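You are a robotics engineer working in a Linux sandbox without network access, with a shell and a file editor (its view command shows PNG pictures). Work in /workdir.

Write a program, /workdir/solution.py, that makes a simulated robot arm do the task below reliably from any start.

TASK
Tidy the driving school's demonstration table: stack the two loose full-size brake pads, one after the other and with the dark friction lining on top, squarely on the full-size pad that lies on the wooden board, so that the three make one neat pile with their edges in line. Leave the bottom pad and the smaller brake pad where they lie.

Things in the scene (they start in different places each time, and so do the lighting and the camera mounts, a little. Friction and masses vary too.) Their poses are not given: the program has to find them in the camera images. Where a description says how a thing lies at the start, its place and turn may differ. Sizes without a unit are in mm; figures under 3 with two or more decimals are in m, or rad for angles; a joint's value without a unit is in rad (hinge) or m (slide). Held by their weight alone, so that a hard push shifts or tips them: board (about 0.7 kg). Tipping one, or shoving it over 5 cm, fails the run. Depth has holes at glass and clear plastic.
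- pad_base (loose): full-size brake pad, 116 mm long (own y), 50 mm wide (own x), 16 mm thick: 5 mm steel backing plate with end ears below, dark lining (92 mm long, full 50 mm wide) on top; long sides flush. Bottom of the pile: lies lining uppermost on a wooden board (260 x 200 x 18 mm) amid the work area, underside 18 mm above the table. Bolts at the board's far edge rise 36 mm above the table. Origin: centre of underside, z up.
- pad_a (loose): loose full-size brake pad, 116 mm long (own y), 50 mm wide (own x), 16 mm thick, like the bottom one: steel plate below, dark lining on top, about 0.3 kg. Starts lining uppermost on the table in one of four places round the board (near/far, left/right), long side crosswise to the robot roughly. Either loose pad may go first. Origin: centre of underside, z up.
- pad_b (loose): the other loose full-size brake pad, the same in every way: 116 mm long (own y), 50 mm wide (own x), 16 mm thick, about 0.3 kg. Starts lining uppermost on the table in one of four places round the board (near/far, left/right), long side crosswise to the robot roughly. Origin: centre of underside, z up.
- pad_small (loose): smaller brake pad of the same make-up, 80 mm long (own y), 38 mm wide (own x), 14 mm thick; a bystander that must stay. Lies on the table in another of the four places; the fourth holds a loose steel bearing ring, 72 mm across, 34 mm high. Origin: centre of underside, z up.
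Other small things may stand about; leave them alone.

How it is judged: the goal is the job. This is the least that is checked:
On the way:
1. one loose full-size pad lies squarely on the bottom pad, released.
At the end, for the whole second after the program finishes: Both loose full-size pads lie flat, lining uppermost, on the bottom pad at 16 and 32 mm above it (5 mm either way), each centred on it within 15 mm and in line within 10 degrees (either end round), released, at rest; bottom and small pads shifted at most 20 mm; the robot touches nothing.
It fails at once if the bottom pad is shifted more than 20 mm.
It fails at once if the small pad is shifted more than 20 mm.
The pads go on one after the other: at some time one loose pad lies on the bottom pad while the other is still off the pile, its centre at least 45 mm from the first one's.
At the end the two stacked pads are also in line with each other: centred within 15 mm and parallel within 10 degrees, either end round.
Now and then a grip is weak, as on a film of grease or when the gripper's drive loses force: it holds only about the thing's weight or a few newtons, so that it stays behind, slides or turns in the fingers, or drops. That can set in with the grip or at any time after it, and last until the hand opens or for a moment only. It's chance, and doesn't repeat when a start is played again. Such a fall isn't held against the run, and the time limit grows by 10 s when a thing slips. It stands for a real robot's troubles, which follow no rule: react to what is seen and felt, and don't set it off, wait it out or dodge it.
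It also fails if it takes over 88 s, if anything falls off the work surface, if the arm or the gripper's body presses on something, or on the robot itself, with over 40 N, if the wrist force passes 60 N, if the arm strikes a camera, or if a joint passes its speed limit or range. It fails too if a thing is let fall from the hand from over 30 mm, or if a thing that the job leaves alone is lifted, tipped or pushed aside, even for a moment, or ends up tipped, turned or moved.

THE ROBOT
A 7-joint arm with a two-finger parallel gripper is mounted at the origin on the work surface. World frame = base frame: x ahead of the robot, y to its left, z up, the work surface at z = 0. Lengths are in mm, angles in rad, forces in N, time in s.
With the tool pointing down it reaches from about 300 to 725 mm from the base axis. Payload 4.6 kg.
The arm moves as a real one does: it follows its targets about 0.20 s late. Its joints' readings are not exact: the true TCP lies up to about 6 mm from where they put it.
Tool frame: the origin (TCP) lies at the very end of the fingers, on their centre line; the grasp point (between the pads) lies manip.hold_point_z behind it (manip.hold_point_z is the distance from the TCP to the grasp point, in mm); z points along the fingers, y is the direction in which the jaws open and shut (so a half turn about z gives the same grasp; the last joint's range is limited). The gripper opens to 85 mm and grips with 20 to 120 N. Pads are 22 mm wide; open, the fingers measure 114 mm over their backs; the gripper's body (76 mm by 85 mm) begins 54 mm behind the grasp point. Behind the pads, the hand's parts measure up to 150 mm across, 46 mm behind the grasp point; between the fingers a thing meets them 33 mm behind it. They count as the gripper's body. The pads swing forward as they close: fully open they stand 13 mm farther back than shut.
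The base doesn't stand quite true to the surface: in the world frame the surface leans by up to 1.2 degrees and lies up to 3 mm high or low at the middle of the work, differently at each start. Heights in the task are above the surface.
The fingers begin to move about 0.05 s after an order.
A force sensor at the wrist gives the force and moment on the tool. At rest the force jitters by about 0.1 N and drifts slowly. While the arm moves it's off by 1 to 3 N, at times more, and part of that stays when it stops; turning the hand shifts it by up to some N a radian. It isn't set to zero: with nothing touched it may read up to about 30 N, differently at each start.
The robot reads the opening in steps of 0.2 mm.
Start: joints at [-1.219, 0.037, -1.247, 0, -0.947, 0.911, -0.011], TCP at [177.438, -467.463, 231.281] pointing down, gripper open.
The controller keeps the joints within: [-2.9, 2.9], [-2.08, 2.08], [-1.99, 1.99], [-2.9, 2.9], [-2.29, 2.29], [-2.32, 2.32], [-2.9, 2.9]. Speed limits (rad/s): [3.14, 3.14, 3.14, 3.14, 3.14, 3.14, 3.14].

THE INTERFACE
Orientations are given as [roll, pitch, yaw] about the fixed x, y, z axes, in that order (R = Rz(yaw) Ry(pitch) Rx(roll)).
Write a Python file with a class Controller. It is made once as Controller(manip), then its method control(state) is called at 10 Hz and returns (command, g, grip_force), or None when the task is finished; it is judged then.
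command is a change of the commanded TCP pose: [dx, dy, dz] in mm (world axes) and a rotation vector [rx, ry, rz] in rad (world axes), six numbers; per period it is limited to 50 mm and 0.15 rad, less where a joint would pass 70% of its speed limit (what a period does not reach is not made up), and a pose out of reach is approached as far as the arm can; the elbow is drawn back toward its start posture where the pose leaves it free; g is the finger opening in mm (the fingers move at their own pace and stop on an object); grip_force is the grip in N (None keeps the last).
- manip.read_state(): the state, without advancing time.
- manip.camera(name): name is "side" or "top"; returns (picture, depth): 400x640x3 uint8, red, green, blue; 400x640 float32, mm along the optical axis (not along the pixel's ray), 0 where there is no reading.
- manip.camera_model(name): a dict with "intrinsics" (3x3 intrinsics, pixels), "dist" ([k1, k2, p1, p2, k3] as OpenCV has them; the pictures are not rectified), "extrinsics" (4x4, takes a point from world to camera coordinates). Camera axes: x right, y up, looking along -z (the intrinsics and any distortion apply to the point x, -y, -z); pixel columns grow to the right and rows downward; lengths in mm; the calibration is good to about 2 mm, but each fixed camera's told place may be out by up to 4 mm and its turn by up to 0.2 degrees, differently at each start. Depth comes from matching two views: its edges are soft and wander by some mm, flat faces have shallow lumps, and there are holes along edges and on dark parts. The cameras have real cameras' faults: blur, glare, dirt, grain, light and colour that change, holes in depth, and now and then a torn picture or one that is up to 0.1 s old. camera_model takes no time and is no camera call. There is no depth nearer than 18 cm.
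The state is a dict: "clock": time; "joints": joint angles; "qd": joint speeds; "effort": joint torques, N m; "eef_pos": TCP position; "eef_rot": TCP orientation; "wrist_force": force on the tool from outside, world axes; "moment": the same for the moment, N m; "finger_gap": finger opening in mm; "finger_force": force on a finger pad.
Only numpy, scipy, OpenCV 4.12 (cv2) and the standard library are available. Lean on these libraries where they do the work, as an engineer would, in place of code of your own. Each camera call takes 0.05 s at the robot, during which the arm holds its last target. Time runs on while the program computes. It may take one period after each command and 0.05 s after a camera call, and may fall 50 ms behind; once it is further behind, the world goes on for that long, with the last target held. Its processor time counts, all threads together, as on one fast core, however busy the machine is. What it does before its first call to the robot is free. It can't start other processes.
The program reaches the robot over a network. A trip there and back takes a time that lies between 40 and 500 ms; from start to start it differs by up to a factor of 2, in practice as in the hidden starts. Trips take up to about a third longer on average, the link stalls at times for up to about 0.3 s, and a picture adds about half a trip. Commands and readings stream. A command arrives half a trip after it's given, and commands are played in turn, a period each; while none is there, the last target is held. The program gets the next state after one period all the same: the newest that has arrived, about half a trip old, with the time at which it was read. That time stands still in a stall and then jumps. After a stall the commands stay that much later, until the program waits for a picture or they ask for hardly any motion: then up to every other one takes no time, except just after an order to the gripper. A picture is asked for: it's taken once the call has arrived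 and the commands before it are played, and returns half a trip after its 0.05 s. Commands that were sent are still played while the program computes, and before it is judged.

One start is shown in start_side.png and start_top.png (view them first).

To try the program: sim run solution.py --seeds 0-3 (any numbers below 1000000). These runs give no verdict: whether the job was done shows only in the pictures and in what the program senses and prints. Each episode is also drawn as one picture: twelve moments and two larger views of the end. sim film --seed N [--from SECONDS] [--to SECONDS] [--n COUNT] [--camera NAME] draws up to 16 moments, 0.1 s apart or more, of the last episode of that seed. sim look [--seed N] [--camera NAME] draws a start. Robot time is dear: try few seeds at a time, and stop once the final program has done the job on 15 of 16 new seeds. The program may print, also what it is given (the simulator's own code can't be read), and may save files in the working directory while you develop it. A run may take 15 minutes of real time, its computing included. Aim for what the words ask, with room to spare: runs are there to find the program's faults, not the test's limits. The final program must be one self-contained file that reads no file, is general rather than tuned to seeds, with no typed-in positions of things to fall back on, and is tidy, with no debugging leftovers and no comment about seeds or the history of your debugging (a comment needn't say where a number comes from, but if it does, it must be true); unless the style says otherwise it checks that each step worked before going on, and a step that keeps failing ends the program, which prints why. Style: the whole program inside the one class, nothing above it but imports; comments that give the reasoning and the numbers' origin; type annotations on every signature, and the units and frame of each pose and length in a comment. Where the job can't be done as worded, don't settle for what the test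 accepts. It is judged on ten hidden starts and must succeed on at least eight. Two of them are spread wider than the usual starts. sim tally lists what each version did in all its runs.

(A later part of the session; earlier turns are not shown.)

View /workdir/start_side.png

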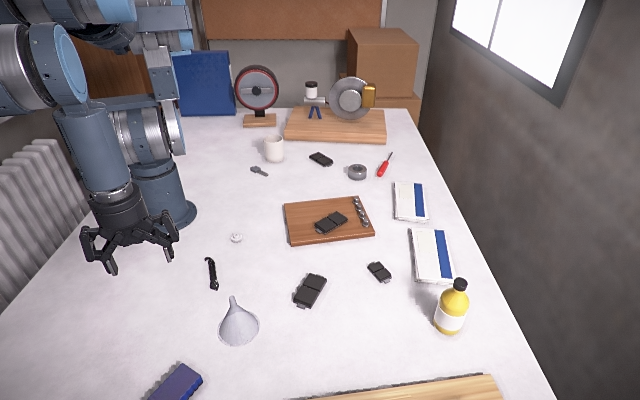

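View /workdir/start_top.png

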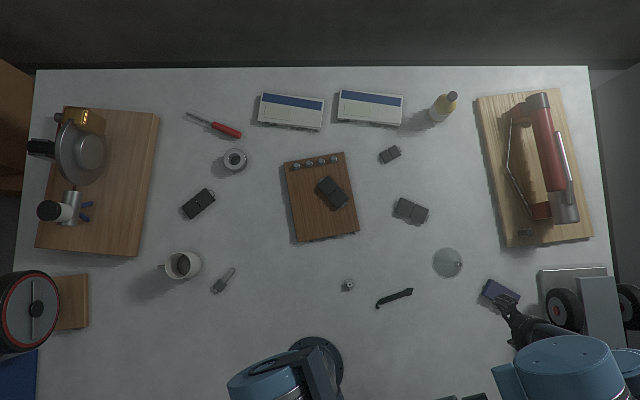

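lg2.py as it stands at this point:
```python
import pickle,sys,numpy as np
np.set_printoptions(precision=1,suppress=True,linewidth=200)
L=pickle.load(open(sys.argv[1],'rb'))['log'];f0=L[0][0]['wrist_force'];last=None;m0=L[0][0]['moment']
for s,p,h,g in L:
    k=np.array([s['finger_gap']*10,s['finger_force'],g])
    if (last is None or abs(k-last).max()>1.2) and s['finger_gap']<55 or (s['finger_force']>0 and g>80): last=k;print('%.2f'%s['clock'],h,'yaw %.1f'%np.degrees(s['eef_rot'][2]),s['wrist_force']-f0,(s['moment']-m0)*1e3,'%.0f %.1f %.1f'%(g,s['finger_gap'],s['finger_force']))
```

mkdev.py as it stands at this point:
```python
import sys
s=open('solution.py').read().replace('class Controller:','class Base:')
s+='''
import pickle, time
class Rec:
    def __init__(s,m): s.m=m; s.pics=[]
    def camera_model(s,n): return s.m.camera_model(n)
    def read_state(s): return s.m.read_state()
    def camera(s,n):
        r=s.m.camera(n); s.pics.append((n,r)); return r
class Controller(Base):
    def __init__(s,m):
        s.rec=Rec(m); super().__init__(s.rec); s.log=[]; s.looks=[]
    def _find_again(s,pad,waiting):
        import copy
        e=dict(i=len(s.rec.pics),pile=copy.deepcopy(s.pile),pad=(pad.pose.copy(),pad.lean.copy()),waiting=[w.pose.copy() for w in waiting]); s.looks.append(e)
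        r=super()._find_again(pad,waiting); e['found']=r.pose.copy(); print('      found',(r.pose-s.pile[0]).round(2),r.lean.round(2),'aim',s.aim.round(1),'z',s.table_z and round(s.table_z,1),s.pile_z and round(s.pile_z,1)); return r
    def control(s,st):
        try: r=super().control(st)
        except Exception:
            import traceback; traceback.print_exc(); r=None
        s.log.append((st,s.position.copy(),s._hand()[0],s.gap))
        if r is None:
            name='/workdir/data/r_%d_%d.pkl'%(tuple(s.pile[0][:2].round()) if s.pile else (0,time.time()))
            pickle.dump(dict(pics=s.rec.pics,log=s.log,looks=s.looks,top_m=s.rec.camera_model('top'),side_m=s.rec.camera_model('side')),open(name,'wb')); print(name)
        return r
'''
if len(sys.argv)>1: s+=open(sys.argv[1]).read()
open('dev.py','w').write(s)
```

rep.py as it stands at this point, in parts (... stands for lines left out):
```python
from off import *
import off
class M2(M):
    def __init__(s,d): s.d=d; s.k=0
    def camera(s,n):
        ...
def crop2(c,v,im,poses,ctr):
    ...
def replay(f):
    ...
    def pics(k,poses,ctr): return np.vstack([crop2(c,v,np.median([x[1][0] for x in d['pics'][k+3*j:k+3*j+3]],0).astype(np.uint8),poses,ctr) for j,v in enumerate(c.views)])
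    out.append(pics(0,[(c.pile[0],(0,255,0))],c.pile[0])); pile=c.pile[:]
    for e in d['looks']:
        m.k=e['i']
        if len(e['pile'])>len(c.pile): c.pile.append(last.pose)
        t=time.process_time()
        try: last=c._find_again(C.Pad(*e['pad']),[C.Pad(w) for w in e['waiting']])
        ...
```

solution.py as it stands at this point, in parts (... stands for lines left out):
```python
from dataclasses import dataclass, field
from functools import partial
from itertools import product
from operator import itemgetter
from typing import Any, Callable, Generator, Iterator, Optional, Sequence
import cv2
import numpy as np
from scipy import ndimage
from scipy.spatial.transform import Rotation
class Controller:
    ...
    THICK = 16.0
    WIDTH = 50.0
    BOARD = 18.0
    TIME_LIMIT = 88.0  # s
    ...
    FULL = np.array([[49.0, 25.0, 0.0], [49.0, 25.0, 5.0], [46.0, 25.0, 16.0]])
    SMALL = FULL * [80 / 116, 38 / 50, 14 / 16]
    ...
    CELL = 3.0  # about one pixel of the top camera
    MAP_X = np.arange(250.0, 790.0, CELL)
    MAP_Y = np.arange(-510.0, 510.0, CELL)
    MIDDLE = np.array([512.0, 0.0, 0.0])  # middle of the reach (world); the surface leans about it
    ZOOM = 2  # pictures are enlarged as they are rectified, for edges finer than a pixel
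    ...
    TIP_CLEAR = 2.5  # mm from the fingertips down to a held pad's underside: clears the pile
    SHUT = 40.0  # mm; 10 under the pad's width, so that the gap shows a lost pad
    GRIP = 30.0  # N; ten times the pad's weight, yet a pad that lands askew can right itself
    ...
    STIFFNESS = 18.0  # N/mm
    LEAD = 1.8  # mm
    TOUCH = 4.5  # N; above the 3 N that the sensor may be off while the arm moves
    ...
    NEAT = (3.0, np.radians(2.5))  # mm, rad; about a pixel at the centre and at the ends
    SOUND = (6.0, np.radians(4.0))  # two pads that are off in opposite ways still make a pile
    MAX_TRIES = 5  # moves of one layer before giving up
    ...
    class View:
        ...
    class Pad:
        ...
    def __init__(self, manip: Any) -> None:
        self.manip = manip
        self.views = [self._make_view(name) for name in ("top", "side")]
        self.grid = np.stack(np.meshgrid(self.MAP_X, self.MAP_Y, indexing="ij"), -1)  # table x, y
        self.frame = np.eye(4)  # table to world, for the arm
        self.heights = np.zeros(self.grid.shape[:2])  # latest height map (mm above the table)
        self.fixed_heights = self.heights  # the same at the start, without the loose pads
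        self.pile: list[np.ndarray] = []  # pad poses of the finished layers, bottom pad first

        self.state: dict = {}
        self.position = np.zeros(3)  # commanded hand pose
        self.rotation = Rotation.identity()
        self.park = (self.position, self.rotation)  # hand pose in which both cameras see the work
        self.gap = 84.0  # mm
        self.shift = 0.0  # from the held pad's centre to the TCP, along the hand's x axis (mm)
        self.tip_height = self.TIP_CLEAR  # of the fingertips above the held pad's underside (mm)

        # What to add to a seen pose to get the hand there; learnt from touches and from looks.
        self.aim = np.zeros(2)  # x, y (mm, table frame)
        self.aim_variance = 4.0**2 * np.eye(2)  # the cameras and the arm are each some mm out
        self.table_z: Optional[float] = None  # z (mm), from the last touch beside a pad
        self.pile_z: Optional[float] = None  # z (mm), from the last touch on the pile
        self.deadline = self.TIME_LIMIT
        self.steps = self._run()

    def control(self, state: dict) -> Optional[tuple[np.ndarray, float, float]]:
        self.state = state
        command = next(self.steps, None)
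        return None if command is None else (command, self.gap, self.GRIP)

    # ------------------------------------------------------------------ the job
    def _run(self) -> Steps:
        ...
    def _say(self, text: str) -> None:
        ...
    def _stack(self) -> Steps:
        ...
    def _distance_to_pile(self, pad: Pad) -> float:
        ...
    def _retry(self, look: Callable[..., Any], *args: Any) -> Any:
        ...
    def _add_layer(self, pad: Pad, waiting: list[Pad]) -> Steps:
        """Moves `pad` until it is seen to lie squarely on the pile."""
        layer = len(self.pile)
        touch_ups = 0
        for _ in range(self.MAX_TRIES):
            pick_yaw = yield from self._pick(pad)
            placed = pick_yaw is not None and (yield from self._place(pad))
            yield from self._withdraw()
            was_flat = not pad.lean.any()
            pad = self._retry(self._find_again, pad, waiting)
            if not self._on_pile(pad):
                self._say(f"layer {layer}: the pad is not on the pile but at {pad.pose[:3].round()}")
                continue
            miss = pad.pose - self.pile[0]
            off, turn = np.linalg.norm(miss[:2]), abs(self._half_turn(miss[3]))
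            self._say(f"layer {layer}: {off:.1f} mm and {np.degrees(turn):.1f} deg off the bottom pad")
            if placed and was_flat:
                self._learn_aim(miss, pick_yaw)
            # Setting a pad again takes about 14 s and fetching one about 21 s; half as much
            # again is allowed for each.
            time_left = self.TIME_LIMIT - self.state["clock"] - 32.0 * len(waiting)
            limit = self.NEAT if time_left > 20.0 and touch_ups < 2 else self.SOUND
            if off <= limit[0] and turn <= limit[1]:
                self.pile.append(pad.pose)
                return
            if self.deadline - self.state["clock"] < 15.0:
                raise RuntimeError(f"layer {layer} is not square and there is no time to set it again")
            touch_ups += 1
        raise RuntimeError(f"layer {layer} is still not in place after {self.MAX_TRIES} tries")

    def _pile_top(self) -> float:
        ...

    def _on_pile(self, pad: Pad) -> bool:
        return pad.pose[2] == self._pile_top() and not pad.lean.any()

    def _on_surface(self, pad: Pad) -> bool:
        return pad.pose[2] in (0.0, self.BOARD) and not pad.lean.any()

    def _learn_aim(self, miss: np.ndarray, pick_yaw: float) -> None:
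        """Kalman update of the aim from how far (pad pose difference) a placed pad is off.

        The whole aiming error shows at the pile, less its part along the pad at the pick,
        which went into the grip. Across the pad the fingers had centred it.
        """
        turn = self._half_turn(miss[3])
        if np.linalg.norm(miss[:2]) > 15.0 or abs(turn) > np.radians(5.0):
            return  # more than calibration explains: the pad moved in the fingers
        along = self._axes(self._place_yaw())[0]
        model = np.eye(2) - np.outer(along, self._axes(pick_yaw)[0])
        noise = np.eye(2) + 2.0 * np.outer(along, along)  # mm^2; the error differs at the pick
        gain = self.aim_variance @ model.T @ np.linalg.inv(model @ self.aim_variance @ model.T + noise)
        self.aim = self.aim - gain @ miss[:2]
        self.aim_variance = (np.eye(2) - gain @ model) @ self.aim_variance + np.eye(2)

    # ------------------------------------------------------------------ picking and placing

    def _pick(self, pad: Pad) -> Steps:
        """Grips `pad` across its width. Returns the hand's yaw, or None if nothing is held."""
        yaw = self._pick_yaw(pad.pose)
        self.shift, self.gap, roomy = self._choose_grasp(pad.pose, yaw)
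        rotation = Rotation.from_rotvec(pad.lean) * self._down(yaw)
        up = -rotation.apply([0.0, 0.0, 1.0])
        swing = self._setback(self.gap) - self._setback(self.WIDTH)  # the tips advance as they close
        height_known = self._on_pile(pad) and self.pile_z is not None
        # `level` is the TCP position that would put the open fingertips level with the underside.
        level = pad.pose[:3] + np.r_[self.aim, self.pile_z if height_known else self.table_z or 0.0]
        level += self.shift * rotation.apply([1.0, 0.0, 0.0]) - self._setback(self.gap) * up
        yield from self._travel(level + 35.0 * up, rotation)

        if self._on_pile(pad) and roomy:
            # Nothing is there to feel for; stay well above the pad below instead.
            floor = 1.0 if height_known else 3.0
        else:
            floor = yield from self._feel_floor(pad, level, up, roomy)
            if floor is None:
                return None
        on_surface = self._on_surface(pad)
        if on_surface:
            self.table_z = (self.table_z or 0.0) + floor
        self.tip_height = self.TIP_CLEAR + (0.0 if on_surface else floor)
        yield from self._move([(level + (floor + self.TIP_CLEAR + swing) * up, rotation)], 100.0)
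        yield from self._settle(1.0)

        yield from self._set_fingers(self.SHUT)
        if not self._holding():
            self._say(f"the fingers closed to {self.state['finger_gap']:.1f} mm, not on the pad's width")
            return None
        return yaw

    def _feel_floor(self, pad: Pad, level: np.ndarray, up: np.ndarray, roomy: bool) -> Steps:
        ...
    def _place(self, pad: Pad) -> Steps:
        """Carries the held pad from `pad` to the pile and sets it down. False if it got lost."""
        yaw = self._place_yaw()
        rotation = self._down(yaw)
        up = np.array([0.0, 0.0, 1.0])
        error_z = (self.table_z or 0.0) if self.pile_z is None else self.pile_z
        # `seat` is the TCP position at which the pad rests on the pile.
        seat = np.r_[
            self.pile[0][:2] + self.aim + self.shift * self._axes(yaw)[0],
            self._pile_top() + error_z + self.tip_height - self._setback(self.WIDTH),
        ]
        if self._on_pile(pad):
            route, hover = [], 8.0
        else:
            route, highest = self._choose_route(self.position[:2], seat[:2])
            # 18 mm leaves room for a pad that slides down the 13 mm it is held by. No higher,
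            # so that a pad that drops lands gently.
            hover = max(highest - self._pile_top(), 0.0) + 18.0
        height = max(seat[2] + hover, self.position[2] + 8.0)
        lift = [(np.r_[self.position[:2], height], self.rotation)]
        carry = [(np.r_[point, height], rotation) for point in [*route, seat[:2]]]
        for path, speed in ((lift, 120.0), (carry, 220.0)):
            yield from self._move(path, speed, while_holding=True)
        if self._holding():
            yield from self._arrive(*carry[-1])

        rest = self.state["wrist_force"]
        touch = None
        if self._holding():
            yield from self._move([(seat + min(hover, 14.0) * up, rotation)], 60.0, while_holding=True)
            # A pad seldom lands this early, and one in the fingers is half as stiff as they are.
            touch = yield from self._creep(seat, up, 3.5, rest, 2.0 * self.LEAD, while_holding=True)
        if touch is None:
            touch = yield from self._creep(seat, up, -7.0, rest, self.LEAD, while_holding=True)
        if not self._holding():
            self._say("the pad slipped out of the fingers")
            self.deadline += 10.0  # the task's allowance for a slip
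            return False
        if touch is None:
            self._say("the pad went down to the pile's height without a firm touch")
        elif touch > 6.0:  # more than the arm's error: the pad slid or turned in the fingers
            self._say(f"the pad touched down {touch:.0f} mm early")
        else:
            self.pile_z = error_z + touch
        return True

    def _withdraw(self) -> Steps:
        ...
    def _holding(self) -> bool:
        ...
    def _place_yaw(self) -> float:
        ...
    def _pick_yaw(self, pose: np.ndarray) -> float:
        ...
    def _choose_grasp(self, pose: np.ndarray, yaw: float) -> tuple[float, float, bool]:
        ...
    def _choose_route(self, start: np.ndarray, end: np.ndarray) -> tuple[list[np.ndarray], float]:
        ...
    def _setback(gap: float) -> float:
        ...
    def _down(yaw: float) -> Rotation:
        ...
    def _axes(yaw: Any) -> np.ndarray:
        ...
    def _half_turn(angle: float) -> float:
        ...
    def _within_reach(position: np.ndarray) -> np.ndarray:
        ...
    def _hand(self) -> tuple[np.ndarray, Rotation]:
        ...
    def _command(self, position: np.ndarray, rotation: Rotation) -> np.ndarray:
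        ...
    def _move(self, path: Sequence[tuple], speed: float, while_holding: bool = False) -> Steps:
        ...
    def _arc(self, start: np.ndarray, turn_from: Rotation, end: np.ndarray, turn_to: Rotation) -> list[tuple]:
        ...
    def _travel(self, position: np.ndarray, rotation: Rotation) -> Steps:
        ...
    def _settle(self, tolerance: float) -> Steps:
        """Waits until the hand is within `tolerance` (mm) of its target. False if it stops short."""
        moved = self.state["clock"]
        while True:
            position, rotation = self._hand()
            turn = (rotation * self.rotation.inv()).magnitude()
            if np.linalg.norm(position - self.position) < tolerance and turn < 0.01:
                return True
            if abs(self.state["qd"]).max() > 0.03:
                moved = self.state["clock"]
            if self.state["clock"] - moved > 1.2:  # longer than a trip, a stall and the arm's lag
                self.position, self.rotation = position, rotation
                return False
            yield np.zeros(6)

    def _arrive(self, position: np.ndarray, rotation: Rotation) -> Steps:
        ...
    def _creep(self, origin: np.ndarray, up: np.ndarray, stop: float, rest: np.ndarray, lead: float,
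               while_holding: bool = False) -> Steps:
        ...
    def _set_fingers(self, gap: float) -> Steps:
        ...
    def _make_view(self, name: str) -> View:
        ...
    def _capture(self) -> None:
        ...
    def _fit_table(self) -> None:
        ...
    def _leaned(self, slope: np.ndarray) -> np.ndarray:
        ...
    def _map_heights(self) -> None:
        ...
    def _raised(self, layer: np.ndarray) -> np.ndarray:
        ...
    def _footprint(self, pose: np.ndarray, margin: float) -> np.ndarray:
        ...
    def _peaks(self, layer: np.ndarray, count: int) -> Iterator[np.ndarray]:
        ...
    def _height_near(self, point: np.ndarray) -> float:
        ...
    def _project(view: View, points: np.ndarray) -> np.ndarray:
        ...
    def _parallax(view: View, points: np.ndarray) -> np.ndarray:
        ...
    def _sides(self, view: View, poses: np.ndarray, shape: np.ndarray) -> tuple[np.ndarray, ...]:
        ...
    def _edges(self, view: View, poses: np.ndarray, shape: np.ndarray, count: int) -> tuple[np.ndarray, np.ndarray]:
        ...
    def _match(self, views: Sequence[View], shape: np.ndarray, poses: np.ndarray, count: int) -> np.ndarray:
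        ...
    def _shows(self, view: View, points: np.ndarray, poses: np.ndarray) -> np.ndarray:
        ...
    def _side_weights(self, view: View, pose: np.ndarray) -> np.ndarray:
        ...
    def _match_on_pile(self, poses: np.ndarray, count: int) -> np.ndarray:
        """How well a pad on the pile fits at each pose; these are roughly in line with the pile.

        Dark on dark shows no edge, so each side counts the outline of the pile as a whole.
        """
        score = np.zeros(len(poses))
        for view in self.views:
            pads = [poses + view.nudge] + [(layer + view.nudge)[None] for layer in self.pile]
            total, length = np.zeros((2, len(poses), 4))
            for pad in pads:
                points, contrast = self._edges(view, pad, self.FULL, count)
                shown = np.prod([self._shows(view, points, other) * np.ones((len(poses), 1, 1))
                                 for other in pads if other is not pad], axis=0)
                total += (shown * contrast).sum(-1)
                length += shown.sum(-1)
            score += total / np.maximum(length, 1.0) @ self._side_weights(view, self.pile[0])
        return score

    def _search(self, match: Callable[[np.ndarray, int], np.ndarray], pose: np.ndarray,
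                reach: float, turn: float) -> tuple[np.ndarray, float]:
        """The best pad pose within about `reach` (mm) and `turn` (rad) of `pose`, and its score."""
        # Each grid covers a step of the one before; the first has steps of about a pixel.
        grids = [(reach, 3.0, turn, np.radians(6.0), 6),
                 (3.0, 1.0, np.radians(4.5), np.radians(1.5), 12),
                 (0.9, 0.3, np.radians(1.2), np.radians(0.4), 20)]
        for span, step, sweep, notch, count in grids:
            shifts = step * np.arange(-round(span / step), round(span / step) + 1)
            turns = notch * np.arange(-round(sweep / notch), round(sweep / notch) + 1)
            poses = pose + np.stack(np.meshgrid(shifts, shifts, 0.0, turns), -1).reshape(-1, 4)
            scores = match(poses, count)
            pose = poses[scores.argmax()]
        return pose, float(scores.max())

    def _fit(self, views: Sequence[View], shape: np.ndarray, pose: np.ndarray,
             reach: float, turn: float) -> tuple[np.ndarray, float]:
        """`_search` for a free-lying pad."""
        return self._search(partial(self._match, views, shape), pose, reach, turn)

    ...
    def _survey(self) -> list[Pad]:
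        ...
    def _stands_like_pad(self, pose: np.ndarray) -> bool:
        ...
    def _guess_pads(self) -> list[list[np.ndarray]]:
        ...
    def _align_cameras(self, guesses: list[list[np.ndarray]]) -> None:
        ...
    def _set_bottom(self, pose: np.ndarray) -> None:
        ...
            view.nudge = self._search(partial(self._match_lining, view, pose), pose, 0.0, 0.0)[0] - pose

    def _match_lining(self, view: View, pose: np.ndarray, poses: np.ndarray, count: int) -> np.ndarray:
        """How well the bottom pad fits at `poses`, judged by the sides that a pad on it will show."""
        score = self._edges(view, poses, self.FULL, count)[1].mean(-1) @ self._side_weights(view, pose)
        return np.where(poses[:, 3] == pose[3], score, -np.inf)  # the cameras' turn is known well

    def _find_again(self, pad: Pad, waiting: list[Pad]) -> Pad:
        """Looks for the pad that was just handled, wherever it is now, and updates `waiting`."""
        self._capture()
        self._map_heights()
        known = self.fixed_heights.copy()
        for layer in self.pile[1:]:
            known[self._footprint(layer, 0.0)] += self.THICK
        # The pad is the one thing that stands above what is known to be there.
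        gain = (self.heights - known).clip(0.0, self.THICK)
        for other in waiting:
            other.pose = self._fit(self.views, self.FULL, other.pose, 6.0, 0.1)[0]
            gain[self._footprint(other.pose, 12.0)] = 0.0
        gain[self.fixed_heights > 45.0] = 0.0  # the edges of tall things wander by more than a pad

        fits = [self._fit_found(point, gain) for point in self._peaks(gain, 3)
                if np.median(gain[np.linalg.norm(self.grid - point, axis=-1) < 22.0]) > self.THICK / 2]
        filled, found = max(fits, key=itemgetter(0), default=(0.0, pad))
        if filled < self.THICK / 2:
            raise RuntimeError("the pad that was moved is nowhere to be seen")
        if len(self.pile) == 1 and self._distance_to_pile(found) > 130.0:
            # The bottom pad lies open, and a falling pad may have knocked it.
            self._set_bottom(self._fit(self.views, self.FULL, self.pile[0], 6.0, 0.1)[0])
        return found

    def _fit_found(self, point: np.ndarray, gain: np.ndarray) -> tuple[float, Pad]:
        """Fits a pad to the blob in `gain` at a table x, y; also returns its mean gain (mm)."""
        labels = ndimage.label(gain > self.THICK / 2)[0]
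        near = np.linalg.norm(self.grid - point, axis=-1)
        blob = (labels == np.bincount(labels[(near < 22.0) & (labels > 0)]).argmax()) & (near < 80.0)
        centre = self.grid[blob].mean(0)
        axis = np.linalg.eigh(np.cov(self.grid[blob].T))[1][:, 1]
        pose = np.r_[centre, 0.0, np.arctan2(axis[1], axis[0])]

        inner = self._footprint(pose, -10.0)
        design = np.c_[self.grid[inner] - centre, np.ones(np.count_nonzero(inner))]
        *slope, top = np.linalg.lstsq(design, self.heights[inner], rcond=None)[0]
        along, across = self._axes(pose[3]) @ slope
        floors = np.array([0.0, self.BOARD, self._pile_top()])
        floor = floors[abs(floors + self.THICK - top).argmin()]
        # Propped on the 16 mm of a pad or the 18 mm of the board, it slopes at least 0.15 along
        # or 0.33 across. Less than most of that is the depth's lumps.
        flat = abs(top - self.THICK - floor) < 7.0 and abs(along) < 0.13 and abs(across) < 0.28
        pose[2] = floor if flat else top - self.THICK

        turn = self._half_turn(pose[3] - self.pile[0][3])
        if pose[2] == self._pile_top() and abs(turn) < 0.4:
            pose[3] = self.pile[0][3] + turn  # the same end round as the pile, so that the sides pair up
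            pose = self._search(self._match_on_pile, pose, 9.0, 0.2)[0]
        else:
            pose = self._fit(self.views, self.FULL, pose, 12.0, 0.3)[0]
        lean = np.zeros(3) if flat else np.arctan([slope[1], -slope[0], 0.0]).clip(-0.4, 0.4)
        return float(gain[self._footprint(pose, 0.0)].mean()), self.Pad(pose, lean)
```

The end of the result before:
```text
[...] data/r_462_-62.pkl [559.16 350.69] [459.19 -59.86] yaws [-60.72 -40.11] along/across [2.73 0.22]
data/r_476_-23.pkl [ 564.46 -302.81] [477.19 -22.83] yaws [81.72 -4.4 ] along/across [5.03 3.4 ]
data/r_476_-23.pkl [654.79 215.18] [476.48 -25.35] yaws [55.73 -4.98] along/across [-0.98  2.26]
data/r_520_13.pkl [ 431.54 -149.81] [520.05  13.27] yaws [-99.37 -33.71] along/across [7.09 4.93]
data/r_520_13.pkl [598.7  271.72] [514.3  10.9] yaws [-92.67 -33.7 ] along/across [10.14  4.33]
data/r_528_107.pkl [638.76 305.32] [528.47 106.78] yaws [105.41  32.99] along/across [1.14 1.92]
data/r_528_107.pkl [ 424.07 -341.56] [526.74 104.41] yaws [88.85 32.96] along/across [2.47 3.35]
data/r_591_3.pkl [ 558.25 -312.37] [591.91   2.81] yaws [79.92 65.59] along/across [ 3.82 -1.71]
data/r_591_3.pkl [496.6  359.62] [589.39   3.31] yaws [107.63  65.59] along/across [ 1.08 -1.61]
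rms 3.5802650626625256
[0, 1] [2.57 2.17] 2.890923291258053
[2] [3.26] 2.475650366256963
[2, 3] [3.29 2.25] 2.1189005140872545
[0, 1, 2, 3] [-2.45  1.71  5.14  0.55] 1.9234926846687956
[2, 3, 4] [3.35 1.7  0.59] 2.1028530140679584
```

```bash
cd /workdir; python3 - <<'E'
s=open('solution.py').read()
def rep(a,b,n=1):
    global s
    assert s.count(a)==n,a
    s=s.replace(a,b)
a=s.index('        # What to add to a seen pose'); b=s.index('        self.table_z: Opt')
s=s[:a]+'''        # How far (mm) the hand lands from the seen point it is sent to; learnt from looks and touches.
        # The cameras' part is along the table's x and y, the arm's is outward and round the base.
        # The arm's starting values are about its mean over trial placements.
        self.aim_error = np.array([0.0, 0.0, 3.0, 2.0])
        self.aim_variance = np.diag([3.0, 3.0, 2.0, 2.0]) ** 2
'''+s[b:]
a=s.index('    def _learn_aim('); b=s.index('    # ------------------------------------------------------------------ picking')
s=s[:a]+'''    def _aim_model(self, pose: np.ndarray) -> np.ndarray:
        """2x4 matrix that takes `aim_error` to the hand's error (table x, y) at a pad pose."""
        return np.c_[np.eye(2), self._axes(np.arctan2(pose[1], pose[0])).T]

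    def _aim_at(self, pose: np.ndarray) -> np.ndarray:
        """Table x, y (mm) to command so that the hand lands over a pad pose."""
        return pose[:2] - self._aim_model(pose) @ self.aim_error

    def _learn_aim(self, miss: np.ndarray, source: np.ndarray) -> None:
        """Kalman update from `miss`, the table x, y (mm) by which a pad taken at pad pose `source` is off.

        The hand's error at the pile shows in full, less its error along the pad at the pick,
        which went into the grip. Across the pad the fingers had centred it.
        """
        along = self._axes(self._place_yaw())[0]
        carried = np.outer(along, self._axes(self._pick_yaw(source))[0])
        model = self._aim_model(self.pile[0]) - carried @ self._aim_model(source)
        noise = 0.5 * np.eye(2) + 1.5 * np.outer(along, along)  # mm^2; the ends show less well
        gain = self.aim_variance @ model.T @ np.linalg.inv(model @ self.aim_variance @ model.T + noise)
        self.aim_error = self.aim_error + gain @ miss
        self.aim_variance = (np.eye(4) - gain @ model) @ self.aim_variance + 0.25 * np.eye(4)

'''+s[b:]
rep('''            pick_yaw = yield from self._pick(pad)
            placed = pick_yaw is not None and (yield from self._place(pad))
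            yield from self._withdraw()
            was_flat = not pad.lean.any()
            pad = self._retry(self._find_again, pad, waiting)
''','''            source = pad
            placed = (yield from self._pick(source)) and (yield from self._place(source))
            yield from self._withdraw()
            pad = self._retry(self._find_again, waiting)
''')
rep('''            if placed and was_flat:
                self._learn_aim(miss, pick_yaw)
''','''            # A miss larger than calibration explains means that the pad moved in the fingers.
            if placed and not source.lean.any() and off < 13.0 and turn < self.SOUND[1]:
                self._learn_aim(miss[:2], source.pose)
''')
rep("Returns the hand's yaw, or None if nothing is held.","False if nothing is held.")
rep('''            if floor is None:
                return None
''','''            if floor is None:
                return False
''')
rep('''            return None
        return yaw
''','''            return False
        return True
''')
rep('''        level = pad.pose[:3] + np.r_[self.aim, self.pile_z if height_known else self.table_z or 0.0]
''','''        error_z = self.pile_z if height_known else (self.table_z or 0.0)
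        level = np.r_[self._aim_at(pad.pose), pad.pose[2] + error_z]
''')
rep('''        # `level` is the TCP position that would put the open fingertips level with the underside.
        error_z = self.pile_z if height_known else (self.table_z or 0.0)
''','''        error_z = self.pile_z if height_known else (self.table_z or 0.0)
        # `level` is the TCP position that would put the open fingertips level with the underside.
''')
rep("self.pile[0][:2] + self.aim + self.shift","self._aim_at(self.pile[0]) + self.shift")
rep("up, -7.0, rest","up, -8.0, rest")
rep("elif touch > 6.0:  # more than the arm's error:","elif touch > 4.0:  # more than the arm's error varies:")
rep("def _find_again(self, pad: Pad, waiting","def _find_again(self, waiting")
rep("default=(0.0, pad))","default=(0.0, None))")
rep("total += (shown * contrast).sum(-1)","total += (shown * np.maximum(contrast, 0.0)).sum(-1)  # bright steel is no fault of the pose")
rep('''self._side_weights(view, self.pile[0])
        return score
''','''self._side_weights(view, self.pile[0])
        # Most pads land in line, so a turned pose must fit better: by 2 % per 0.1 rad.
        return score * (1.0 - 0.2 * abs(poses[:, 3] - self.pile[0][3]))
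''')
rep('''                reach: float, turn: float) -> tuple[np.ndarray, float]:
        """The best pad pose within about `reach` (mm) and `turn` (rad) of `pose`, and its score."""
        # Each grid covers a step of the one before; the first has steps of about a pixel.
        grids = [(reach, 3.0, turn, np.radians(6.0), 6),
''','''                reach: float, turn: float, fineness: int = 1) -> tuple[np.ndarray, float]:
        """The best pad pose within about `reach` (mm) and `turn` (rad) of `pose`, and its score."""
        # Each grid covers a step of the one before; the first has `fineness` steps to a pixel.
        grids = [(reach, 3.0 / fineness, turn, np.radians(6.0) / fineness, 6 * fineness),
''')
rep("self._search(self._match_on_pile, pose, 9.0, 0.2)[0]","self._search(self._match_on_pile, pose, 9.0, 0.2, fineness=2)[0]")
open('solution.py','w').write(s)

s=open('mkdev.py').read()
s=s.replace("def _find_again(s,pad,waiting):","def _pick(s,pad):\n        s.cur=pad; return (yield from super()._pick(pad))\n    def _find_again(s,waiting):\n        pad=s.cur").replace("_find_again(pad,waiting)","_find_again(waiting)").replace("s.aim.round","s.aim_error.round").replace("import pickle, time","import pickle, time\nnp.set_printoptions(suppress=True)")
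open('mkdev.py','w').write(s)
s=open('rep.py').read().replace("C.Pad(*e['pad']),","");open('rep.py','w').write(s)
E
python3 rep.py data/r_*.pkl
cat > inj.txt <<'E'
Dev=Controller
class Controller(Dev):
    n=0; done=0
    def control(s,st):
        r=super().control(st)
        if r is None or not s.pile: return r
        key=int(s.pile[0][0]//1)
        plan=PLAN(s.pile[0])
        d=np.linalg.norm(st['eef_pos'][:2]-s.pile[0][:2])
        if not s.done and len(s.pile)==plan[0] and s.gap==40 and s._holding() and d<plan[1]+45 and st['eef_pos'][2]>30:
            s.done=1; s.n=4; print('   INJECT',st['clock'],d)
        if s.n: s.n-=1; return r[0],56.,r[2]
        return r
def PLAN(p):
    return min([((520,13),(1,110)),((462,-62),(2,60)),((400,127),(1,170)),((591,3),(2,25)),((417,-101),(1,75)),((443,-47),(2,130)),((476,-23),(1,50)),((528,107),(2,100))],key=lambda a:np.hypot(*(p[:2]-a[0])))[1]
E
mkdir -p old; mv data/r_*.pkl old/; python3 mkdev.py inj.txt; sim run dev.py --seeds 2-5
```

```text
[  0.0 s] bottom pad at [400. 127.], loose pads at [ 558. -182.] and [ 365. -247.]
    [-0.39  4.   16.    0.01] [0. 0. 0.] cpu 0.98
    [ 0.06  0.03 16.   -0.29] [0. 0. 0.] cpu 0.85
    [-1.15  3.86 32.    0.33] [0. 0. 0.] cpu 0.89
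    [ 0.06  0.16 32.   -0.34] [0. 0. 0.] cpu 0.88
[  0.0 s] bottom pad at [ 417. -101.], loose pads at [394. 315.] and [556. 331.]
    [ 3.55 -4.85 16.   -0.25] [0. 0. 0.] cpu 0.77
    [-0.85 -0.39 16.    1.69] [0. 0. 0.] cpu 0.82
    [ 2.38 -4.78 32.    0.51] [0. 0. 0.] cpu 0.93
    [ 0.38 -0.27 32.   -0.35] [0. 0. 0.] cpu 0.96
[  0.0 s] bottom pad at [443. -47.], loose pads at [374. 198.] and [ 347. -274.]
    [ 2.95  2.52 16.   -0.07] [0. 0. 0.] cpu 0.84
    [-0.17 -0.3  16.   -0.  ] [0. 0. 0.] cpu 0.76
    [-1.86 -2.79 32.    0.36] [0. 0. 0.] cpu 0.90
    [ 1.33  1.72 32.   -0.1 ] [0. 0. 0.] cpu 0.91
    [ 0.01 -0.28 32.    4.57] [0. 0. 0.] cpu 0.90
[  0.0 s] bottom pad at [462. -62.], loose pads at [511. 161.] and [562. 349.]
    [ 3.44 -2.01 16.   -1.07] [0. 0. 0.] cpu 0.84
    [-0.73 -0.55 16.    0.1 ] [0. 0. 0.] cpu 0.82
    [ 1.38 -1.66 32.   -0.11] [0. 0. 0.] cpu 0.93
[  0.0 s] bottom pad at [476. -23.], loose pads at [655. 218.] and [ 564. -303.]
    [ 6.86  1.06 16.    0.03] [0. 0. 0.] cpu 0.81
    [ 1.92  1.08 16.    6.31] [0. 0. 0.] cpu 0.75
    [ 0.27  1.4  16.   -0.96] [0. 0. 0.] cpu 0.74
    [ 0.48  0.41 16.    3.77] [0. 0. 0.] cpu 0.75
    [ 1.6  -1.19 32.   -1.  ] [0. 0. 0.] cpu 0.84
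[  0.0 s] bottom pad at [520.  13.], loose pads at [604. 274.] and [ 431. -150.]
    [ 9.05 -0.18 16.   -0.42] [0. 0. 0.] cpu 0.86
    [ 0.26 -0.26 16.   -0.03] [0. 0. 0.] cpu 0.77
    [ 3.49 -2.95 32.   -0.34] [0. 0. 0.] cpu 1.04
    [-0.53 -0.28 32.   -0.55] [0. 0. 0.] cpu 1.03
[  0.0 s] bottom pad at [528. 107.], loose pads at [639. 305.] and [ 426. -339.]
    [ 0.25  2.56 16.   -0.32] [0. 0. 0.] cpu 0.89
    [ 2.06  2.57 32.   -0.05] [0. 0. 0.] cpu 1.01
    [ 0.45  0.11 32.   -0.11] [0. 0. 0.] cpu 1.00
[  0.0 s] bottom pad at [591.   3.], loose pads at [499. 359.] and [ 558. -312.]
    [ 3.66  2.71 16.   -0.14] [0. 0. 0.] cpu 0.91
    [-0.16 -0.08 16.   -0.12] [0. 0. 0.] cpu 0.91
    [-0.61 -0.35 32.   -0.05] [0. 0. 0.] cpu 1.04
seed 2: ran (61.39 s, 0.26 s of it while the program computed)
  peaks (forces smoothed over 0.04 s; joint_speed as a share of its limit): {'wrist_N': 34.63, 'joint_speed': 0.43}
  printed:
    [  0.0 s] bottom pad at [520.  13.], loose pads at [ 432. -150.] and [604. 274.]
       INJECT 13.2917 147.10724351573182
    [ 13.7 s] the pad slipped out of the fingers
          found [ -25.46 -117.85  -18.      3.31] [0. 0. 0.] aim [0. 0. 3. 2.] z -2.0 None
    [ 18.4 s] layer 1: the pad is not on the pile but at [ 494. -105.    0.]
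    [ 24.6 s] a finger met something 17 mm above the pad's underside
          found [ -25.43 -117.92  -18.      3.33] [0. 0. 0.] aim [0. 0. 3. 2.] z -2.0 None
    [ 28.7 s] layer 1: the pad is not on the pile but at [ 494. -105.    0.]
    [ 35.2 s] a finger met something 16 mm above the pad's underside
          found [ -25.22 -118.03  -18.      3.17] [0. 0. 0.] aim [0. 0. 3. 2.] z -2.0 None
    [ 39.4 s] layer 1: the pad is not on the pile but at [ 494. -105.    0.]
    [ 45.7 s] a finger met something 17 mm above the pad's underside
          found [ -24.86 -117.49  -18.      3.15] [0. 0. 0.] aim [0. 0. 3. 2.] z -2.0 None
    [ 49.8 s] layer 1: the pad is not on the pile but at [ 495. -104.    0.]
    [ 55.9 s] a finger met something 16 mm above the pad's underside
          found [ -25.59 -118.31  -18.      3.33] [0. 0. 0.] aim [0. 0. 3. 2.] z -2.0 None
    [ 60.0 s] layer 1: the pad is not on the pile but at [ 494. -105.    0.]
    [ 60.0 s] giving up: layer 1 is still not in place after 5 tries
    /workdir/data/r_520_13.pkl
seed 3: stopped at 88.00 s: out of time (88.0 s, 0.27 s of it while the program computed)
  peaks (forces smoothed over 0.04 s; joint_speed as a share of its limit): {'wrist_N': 26.63, 'joint_speed': 0.38}
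  printed:
    [  0.0 s] bottom pad at [462. -62.], loose pads at [511. 161.] and [562. 349.]
          found [-2.49 -2.25 16.    0.  ] [0. 0. 0.] aim [0. 0. 3. 2.] z -4.7 -4.4
    [ 22.0 s] layer 1: 3.4 mm and 0.3 deg off the bottom pad
          found [ 0.3  -0.43 16.   -0.01] [0. 0. 0.] aim [-0.7 -2.5  3.5  0.9] z -4.7 -3.5
    [ 33.5 s] layer 1: 0.5 mm and 0.6 deg off the bottom pad
       INJECT 45.525 94.61478600581036
    [ 45.8 s] the pad slipped out of the fingers
          found [ 33.43 110.39  -8.83   3.27] [-0.19 -0.07  0.  ] aim [-0.8 -2.6  3.5  0.8] z -5.0 -3.5
    [ 49.9 s] layer 2: the pad is not on the pile but at [496.  48.   9.]
          found [ 3.36 -5.78 30.18  3.13] [ 0.27 -0.    0.  ] aim [-0.8 -2.6  3.5  0.8] z -5.0 -3.6
    [ 70.7 s] layer 2: the pad is not on the pile but at [466. -68.  48.]
    [ 85.6 s] the pad touched down 8 mm early
seed 4: ran (61.86 s, 0.57 s of it while the program computed)
  peaks (forces smoothed over 0.04 s; joint_speed as a share of its limit): {'wrist_N': 24.99, 'joint_speed': 0.28}
  printed:
    [  0.0 s] bottom pad at [400. 127.], loose pads at [ 558. -182.] and [ 364. -247.]
       INJECT 14.1667 199.22974227396338
    [ 14.5 s] the pad slipped out of the fingers
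          found [  54.52 -109.34    0.      3.1 ] [0. 0. 0.] aim [0. 0. 3. 2.] z 0.0 None
    [ 19.8 s] layer 1: the pad is not on the pile but at [455.  18.  18.]
          found [-2.14  0.89 16.   -0.  ] [0. 0. 0.] aim [0. 0. 3. 2.] z 0.3 1.1
    [ 39.7 s] layer 1: 2.3 mm and 0.2 deg off the bottom pad
          found [-1.5  2.1 32.  -0. ] [0. 0. 0.] aim [-1.6 -0.5  3.   2.1] z 0.6 1.0
    [ 60.5 s] layer 2: 2.6 mm and 0.0 deg off the bottom pad
    [ 60.5 s] done: three pads in one pile
    /workdir/data/r_400_127.pkl
seed 5: ran (70.78 s, 0.66 s of it while the program computed)
  peaks (forces smoothed over 0.04 s; joint_speed as a share of its limit): {'wrist_N': 21.42, 'joint_speed': 0.28}
  printed:
    [  0.0 s] bottom pad at [591.   3.], loose pads at [499. 359.] and [ 558. -312.]
    [ 13.6 s] the pad slipped out of the fingers
          found [ -23.77 -316.58  -18.      0.26] [0. 0. 0.] aim [0. 0. 3. 2.] z -3.7 None
    [ 18.2 s] layer 1: the pad is not on the pile but at [ 568. -314.    0.]
    [ 32.3 s] the pad touched down 7 mm early
          found [ 0.43  0.85 16.   -0.  ] [0. 0. 0.] aim [0. 0. 3. 2.] z -3.7 None
    [ 37.1 s] layer 1: 1.0 mm and 0.2 deg off the bottom pad
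       INJECT 49.775 51.99692865413541
    [ 50.3 s] the pad slipped out of the fingers
          found [-2.12  3.93 32.   -0.  ] [0. 0. 0.] aim [-0.2  0.2  3.5  2.2] z -4.4 None
    [ 55.5 s] layer 2: 4.5 mm and 0.1 deg off the bottom pad
          found [-0.08  0.28 32.    0.01] [0. 0. 0.] aim [-0.2  0.2  3.5  2.2] z -4.4 -3.3
    [ 69.4 s] layer 2: 0.3 mm and 0.8 deg off the bottom pad
    [ 69.4 s] done: three pads in one pile
    /workdir/data/r_591_3.pkl
seed 2 drawn, picture: /workdir/pics/film_25_2.png
seed 3 drawn, picture: /workdir/pics/film_25_3.png
seed 4 drawn, picture: /workdir/pics/film_25_4.png
seed 5 drawn, picture: /workdir/pics/film_25_5.png
4 run
```

```bash
cd /workdir; python3 rep.py data/r_520_13.pkl data/r_591_3.pkl >/dev/null; python3 lg2.py data/r_591_3.pkl | head -50; sim film --seed 3 --from 45 --to 88 --n 16
```

View /workdir/data/a.png

View /workdir/pics/film_25_3.png

```text
11.43 [ 554.4 -312.8  -16.6] yaw 79.9 [-0.9 -1.2  6.3] [ 211.6  229.7 1296.2] 84 83.9 3.0
11.53 [ 554.5 -312.8  -16.7] yaw 79.9 [-1.6 -0.2 12. ] [ 403.7  689.2 1285.4] 84 83.9 5.8
11.62 [ 554.4 -312.8  -16.7] yaw 79.9 [-2.3  0.3 15.9] [ 521.2  984.1 1284.3] 84 83.9 7.7
11.72 [ 554.4 -312.8  -16.7] yaw 79.9 [-2.8  0.5 16.9] [ 554.6 1088.8 1272.3] 84 83.9 8.4
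11.82 [ 554.5 -312.8  -16.6] yaw 79.9 [-2.5  0.7  7.6] [ 520.5  640.3 1253.9] 84 83.9 3.6
12.81 [ 554.6 -312.6   -3.7] yaw 79.9 [ 0.4 -1.8  5.6] [  99.4    2.  1312.5] 40 49.2 30.9
13.42 [ 554.1 -312.5   -2.1] yaw 79.9 [ 0.2 -1.4 -3.2] [  53.  -221.6 1322.2] 40 49.1 31.5
13.53 [ 554.1 -312.6    3. ] yaw 79.9 [ 0.1 -1.6 -3. ] [  57.8 -210.9 1313.1] 40 48.7 31.5
13.63 [ 554.2 -312.6   11.5] yaw 79.9 [ 0.4 -1.6 -1.1] [  31.9 -264.  1312.9] 40 42.1 0.0
13.73 [ 554.8 -312.9   21.9] yaw 79.9 [ 0.9 -2.2  0. ] [  52.2 -236.8 1298. ] 40 39.9 0.0
16.62 [ 177.6 -463.1  240.1] yaw -53.6 [-0.1 -0.3 -0.4] [-27.9  -5.5 150.7] 84 39.9 0.0
18.44 [ 177.6 -463.1  240. ] yaw -69.2 [0.3 0.1 0.1] [-14.1 -18.9  -8.5] 84 40.6 0.0
18.51 [ 177.7 -463.1  240. ] yaw -69.1 [ 0.4 -0.7  0.2] [-25.    5.3  -6.3] 84 49.6 0.0
25.13 [ 564.  -314.1  -16.6] yaw 80.8 [ 0.2 -1.6  1.1] [  38.  -172.8 1321.8] 84 83.9 0.4
25.21 [ 564.  -314.1  -16.7] yaw 80.8 [-0.4 -1.3  6.9] [ 180.9  262.  1311.2] 84 83.9 3.4
25.34 [ 564.  -314.1  -16.8] yaw 80.8 [-2.1 -0.4 14.7] [ 390.6  858.7 1297.3] 84 83.9 7.3
25.44 [ 564.  -314.1  -16.8] yaw 80.8 [-2.9  0.1 19.9] [ 533.5 1260.8 1288.1] 84 83.9 9.9
25.54 [ 563.9 -314.1  -16.8] yaw 80.8 [-2.6 -0.4 21.7] [ 455.1 1227.9 1308.5] 84 83.9 10.7
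25.62 [ 563.9 -314.1  -16.7] yaw 80.8 [ 0.1 -2.1 12.4] [  72.9  363.4 1339.7] 84 83.9 6.1
26.75 [ 564.1 -313.9   -3.6] yaw 80.9 [ 0.3 -1.4 -2.4] [  41.5 -209.2 1311.1] 40 49.2 31.9
30.94 [588.3   0.8  44.6] yaw 66.0 [-0.3 -1.2 -3.5] [ -30.9 -151.3 1326.2] 40 48.7 37.6
32.33 [588.6   0.8  35.7] yaw 66.0 [-0.6 -2.2  4.9] [ 178.4   -4.8 1382.8] 65 48.7 38.3
32.54 [589.    0.8  35.5] yaw 66.0 [-3.4 -2.  17.8] [ 469.5  737.9 1401.5] 65 48.7 39.6
45.08 [497.7 354.8 -17.3] yaw 107.6 [ 0.2 -1.9  5.1] [ -61.4  122.  1162.8] 84 83.9 2.4
45.17 [497.7 354.8 -17.3] yaw 107.6 [-1.  -2.8 10.4] [-266.6  534.7 1185.2] 84 83.9 5.0
45.28 [497.7 354.8 -17.3] yaw 107.6 [-2.  -3.4 16.1] [-449.5  959.8 1203.2] 84 83.9 8.0
45.38 [497.7 354.8 -17.4] yaw 107.6 [-2.9 -4.1 19.7] [-604.8 1256.8 1224.2] 84 83.9 9.7
45.48 [497.7 354.8 -17.4] yaw 107.6 [-2.9 -3.9 18.3] [-597.1 1188.6 1221.7] 84 83.9 9.1
46.57 [497.5 355.   -4.7] yaw 107.6 [ 0.7 -1.5  0.1] [  93.3 -194.  1147.1] 40 53.6 0.0
46.67 [497.7 355.   -4.4] yaw 107.6 [ 0.8 -1.3 -1.9] [  91.5 -210.6 1136.8] 40 49.2 31.9
50.06 [587.9  10.9  63.7] yaw 65.9 [-0.  -1.1  0.4] [ -16.7 -185.9 1335.3] 40 50.5 0.0
50.47 [587.9   0.9  63.5] yaw 66.0 [-0.  -1.6 -0. ] [  28.6 -212.4 1321. ] 72 53.6 0.0
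50.58 [588.    0.7  63.4] yaw 66.0 [ 0.1 -1.5  0.1] [  28.3 -218.2 1324.6] 72 46.3 0.0
60.28 [586.    4.3  48.3] yaw 65.9 [-5.   0.5  8.8] [ 264.7  367.3 1391.3] 40 49.9 6.0
60.39 [586.2   4.3  48.5] yaw 65.9 [-2.5 -1.8 16. ] [  51.7  353.  1344. ] 40 49.2 28.5
60.99 [586.3   4.3  48.7] yaw 65.9 [-0.9 -1.5  1.9] [  58.2   25.  1340.2] 40 49.1 30.6
64.38 [588.3   0.2  48.6] yaw 66.0 [-2.  -1.5  7.6] [ 103.9  292.4 1345.2] 40 49.1 32.2
64.48 [588.4   0.2  48.6] yaw 66.0 [-2.7 -1.4 12.2] [ 128.2  504.4 1354.1] 65 49.1 32.7
64.78 [588.6   0.2  48.5] yaw 66.0 [-0.4 -1.1  0.4] [  31.  -169.2 1332.1] 65 53.8 0.0
picture: /workdir/pics/part_0_3.png
```

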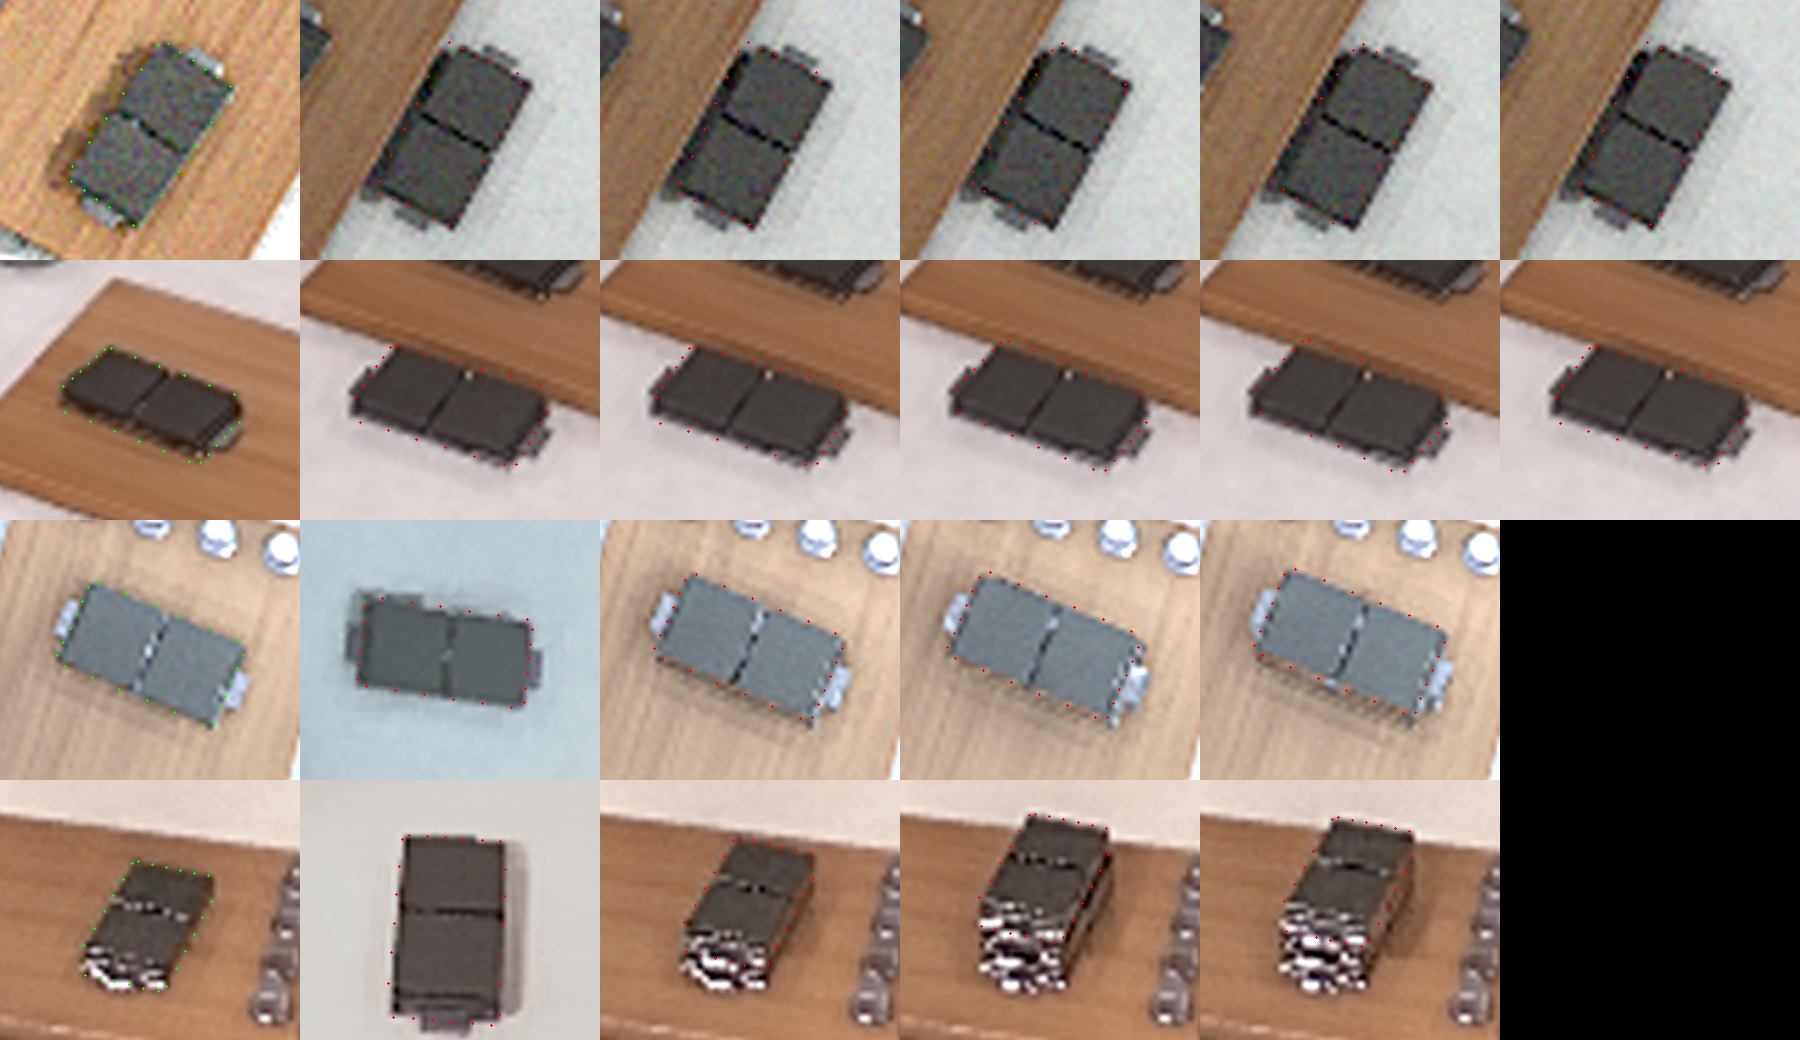

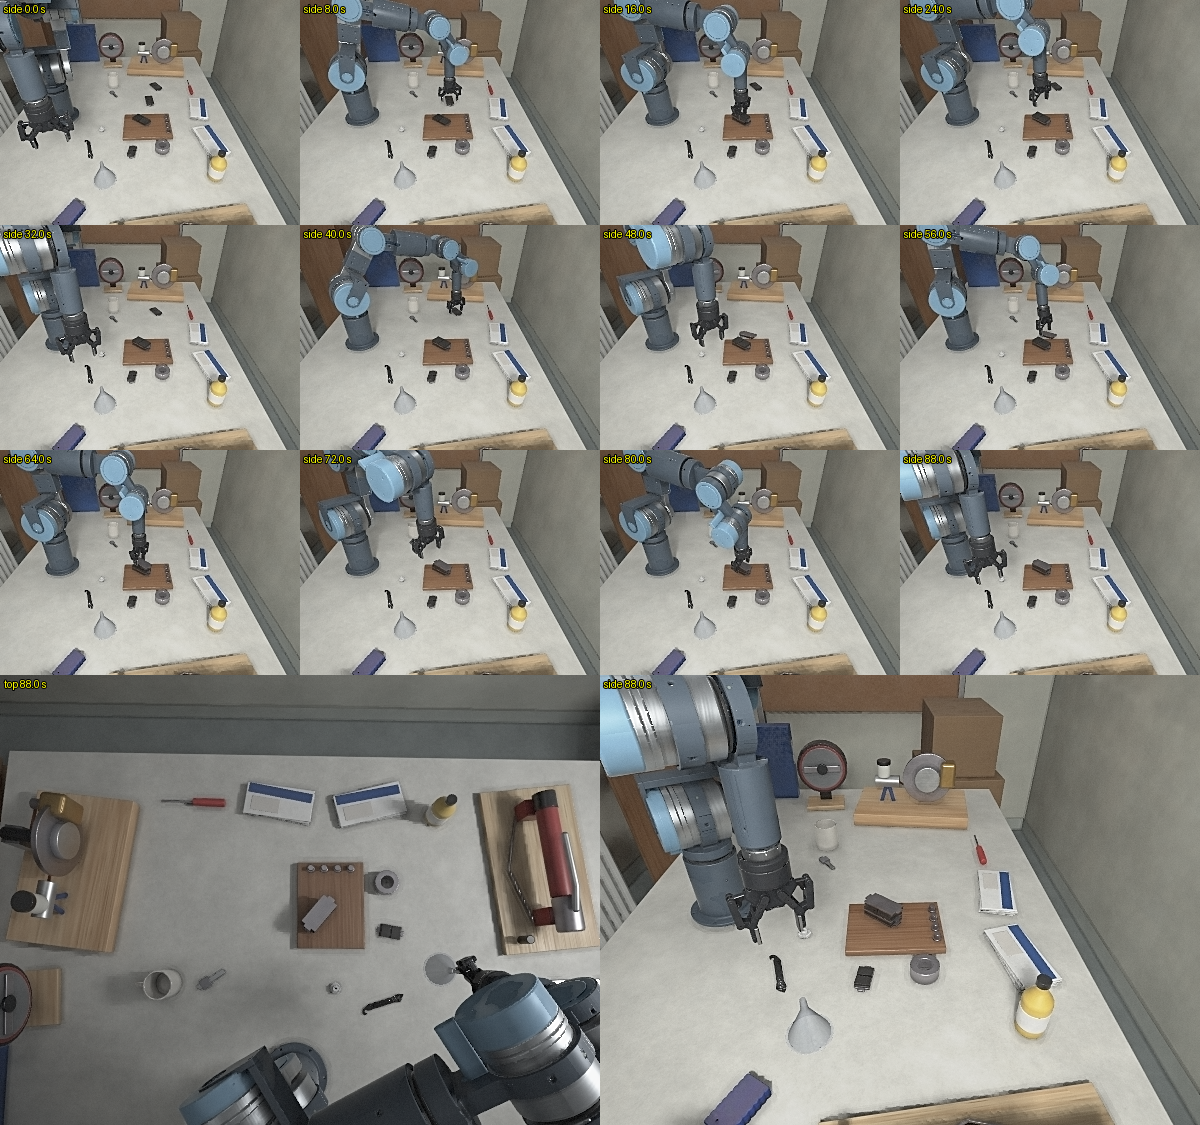

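```bash
cd /workdir; cp data/r_*.pkl old/ --backup=numbered; cat inj.txt > inj2.txt; cat >> inj2.txt <<'E'
Dev2=Controller
class Controller(Dev2):
    NEAT=(9,1)
    def _pick(s,pad):
        if s.done: raise RuntimeError('sample taken')
        return (yield from super()._pick(pad))
E
python3 mkdev.py inj2.txt; sim run dev.py --seeds 3; python3 rep.py data/r_462_-62.pkl
```

View /workdir/data/a.png

```text
seed 3: ran (39.46 s, 0.17 s of it while the program computed)
  peaks (forces smoothed over 0.04 s; joint_speed as a share of its limit): {'wrist_N': 22.9, 'joint_speed': 0.38}
  printed:
    [  0.0 s] bottom pad at [462. -62.], loose pads at [511. 161.] and [562. 349.]
          found [-2.43 -2.38 16.    0.  ] [0. 0. 0.] aim [0. 0. 3. 2.] z -4.9 -4.3
    [ 22.0 s] layer 1: 3.4 mm and 0.2 deg off the bottom pad
       INJECT 33.675 89.13539491726583
    [ 34.0 s] the pad slipped out of the fingers
          found [ 25.43 117.17 -18.     3.4 ] [0. 0. 0.] aim [-0.7 -2.6  3.6  0.8] z -4.9 -4.3
    [ 38.1 s] layer 2: the pad is not on the pile but at [488.  55.   0.]
    [ 38.1 s] giving up: sample taken
    /workdir/data/r_462_-62.pkl
seed 3 drawn, picture: /workdir/pics/film_26_3.png
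1 run
[  0.0 s] bottom pad at [462. -62.], loose pads at [511. 161.] and [562. 349.]
    [-2.43 -2.38 16.    0.15] [0. 0. 0.] cpu 0.91
    [ 25.43 117.17 -18.    14.6 ] [0. 0. 0.] cpu 0.60
```

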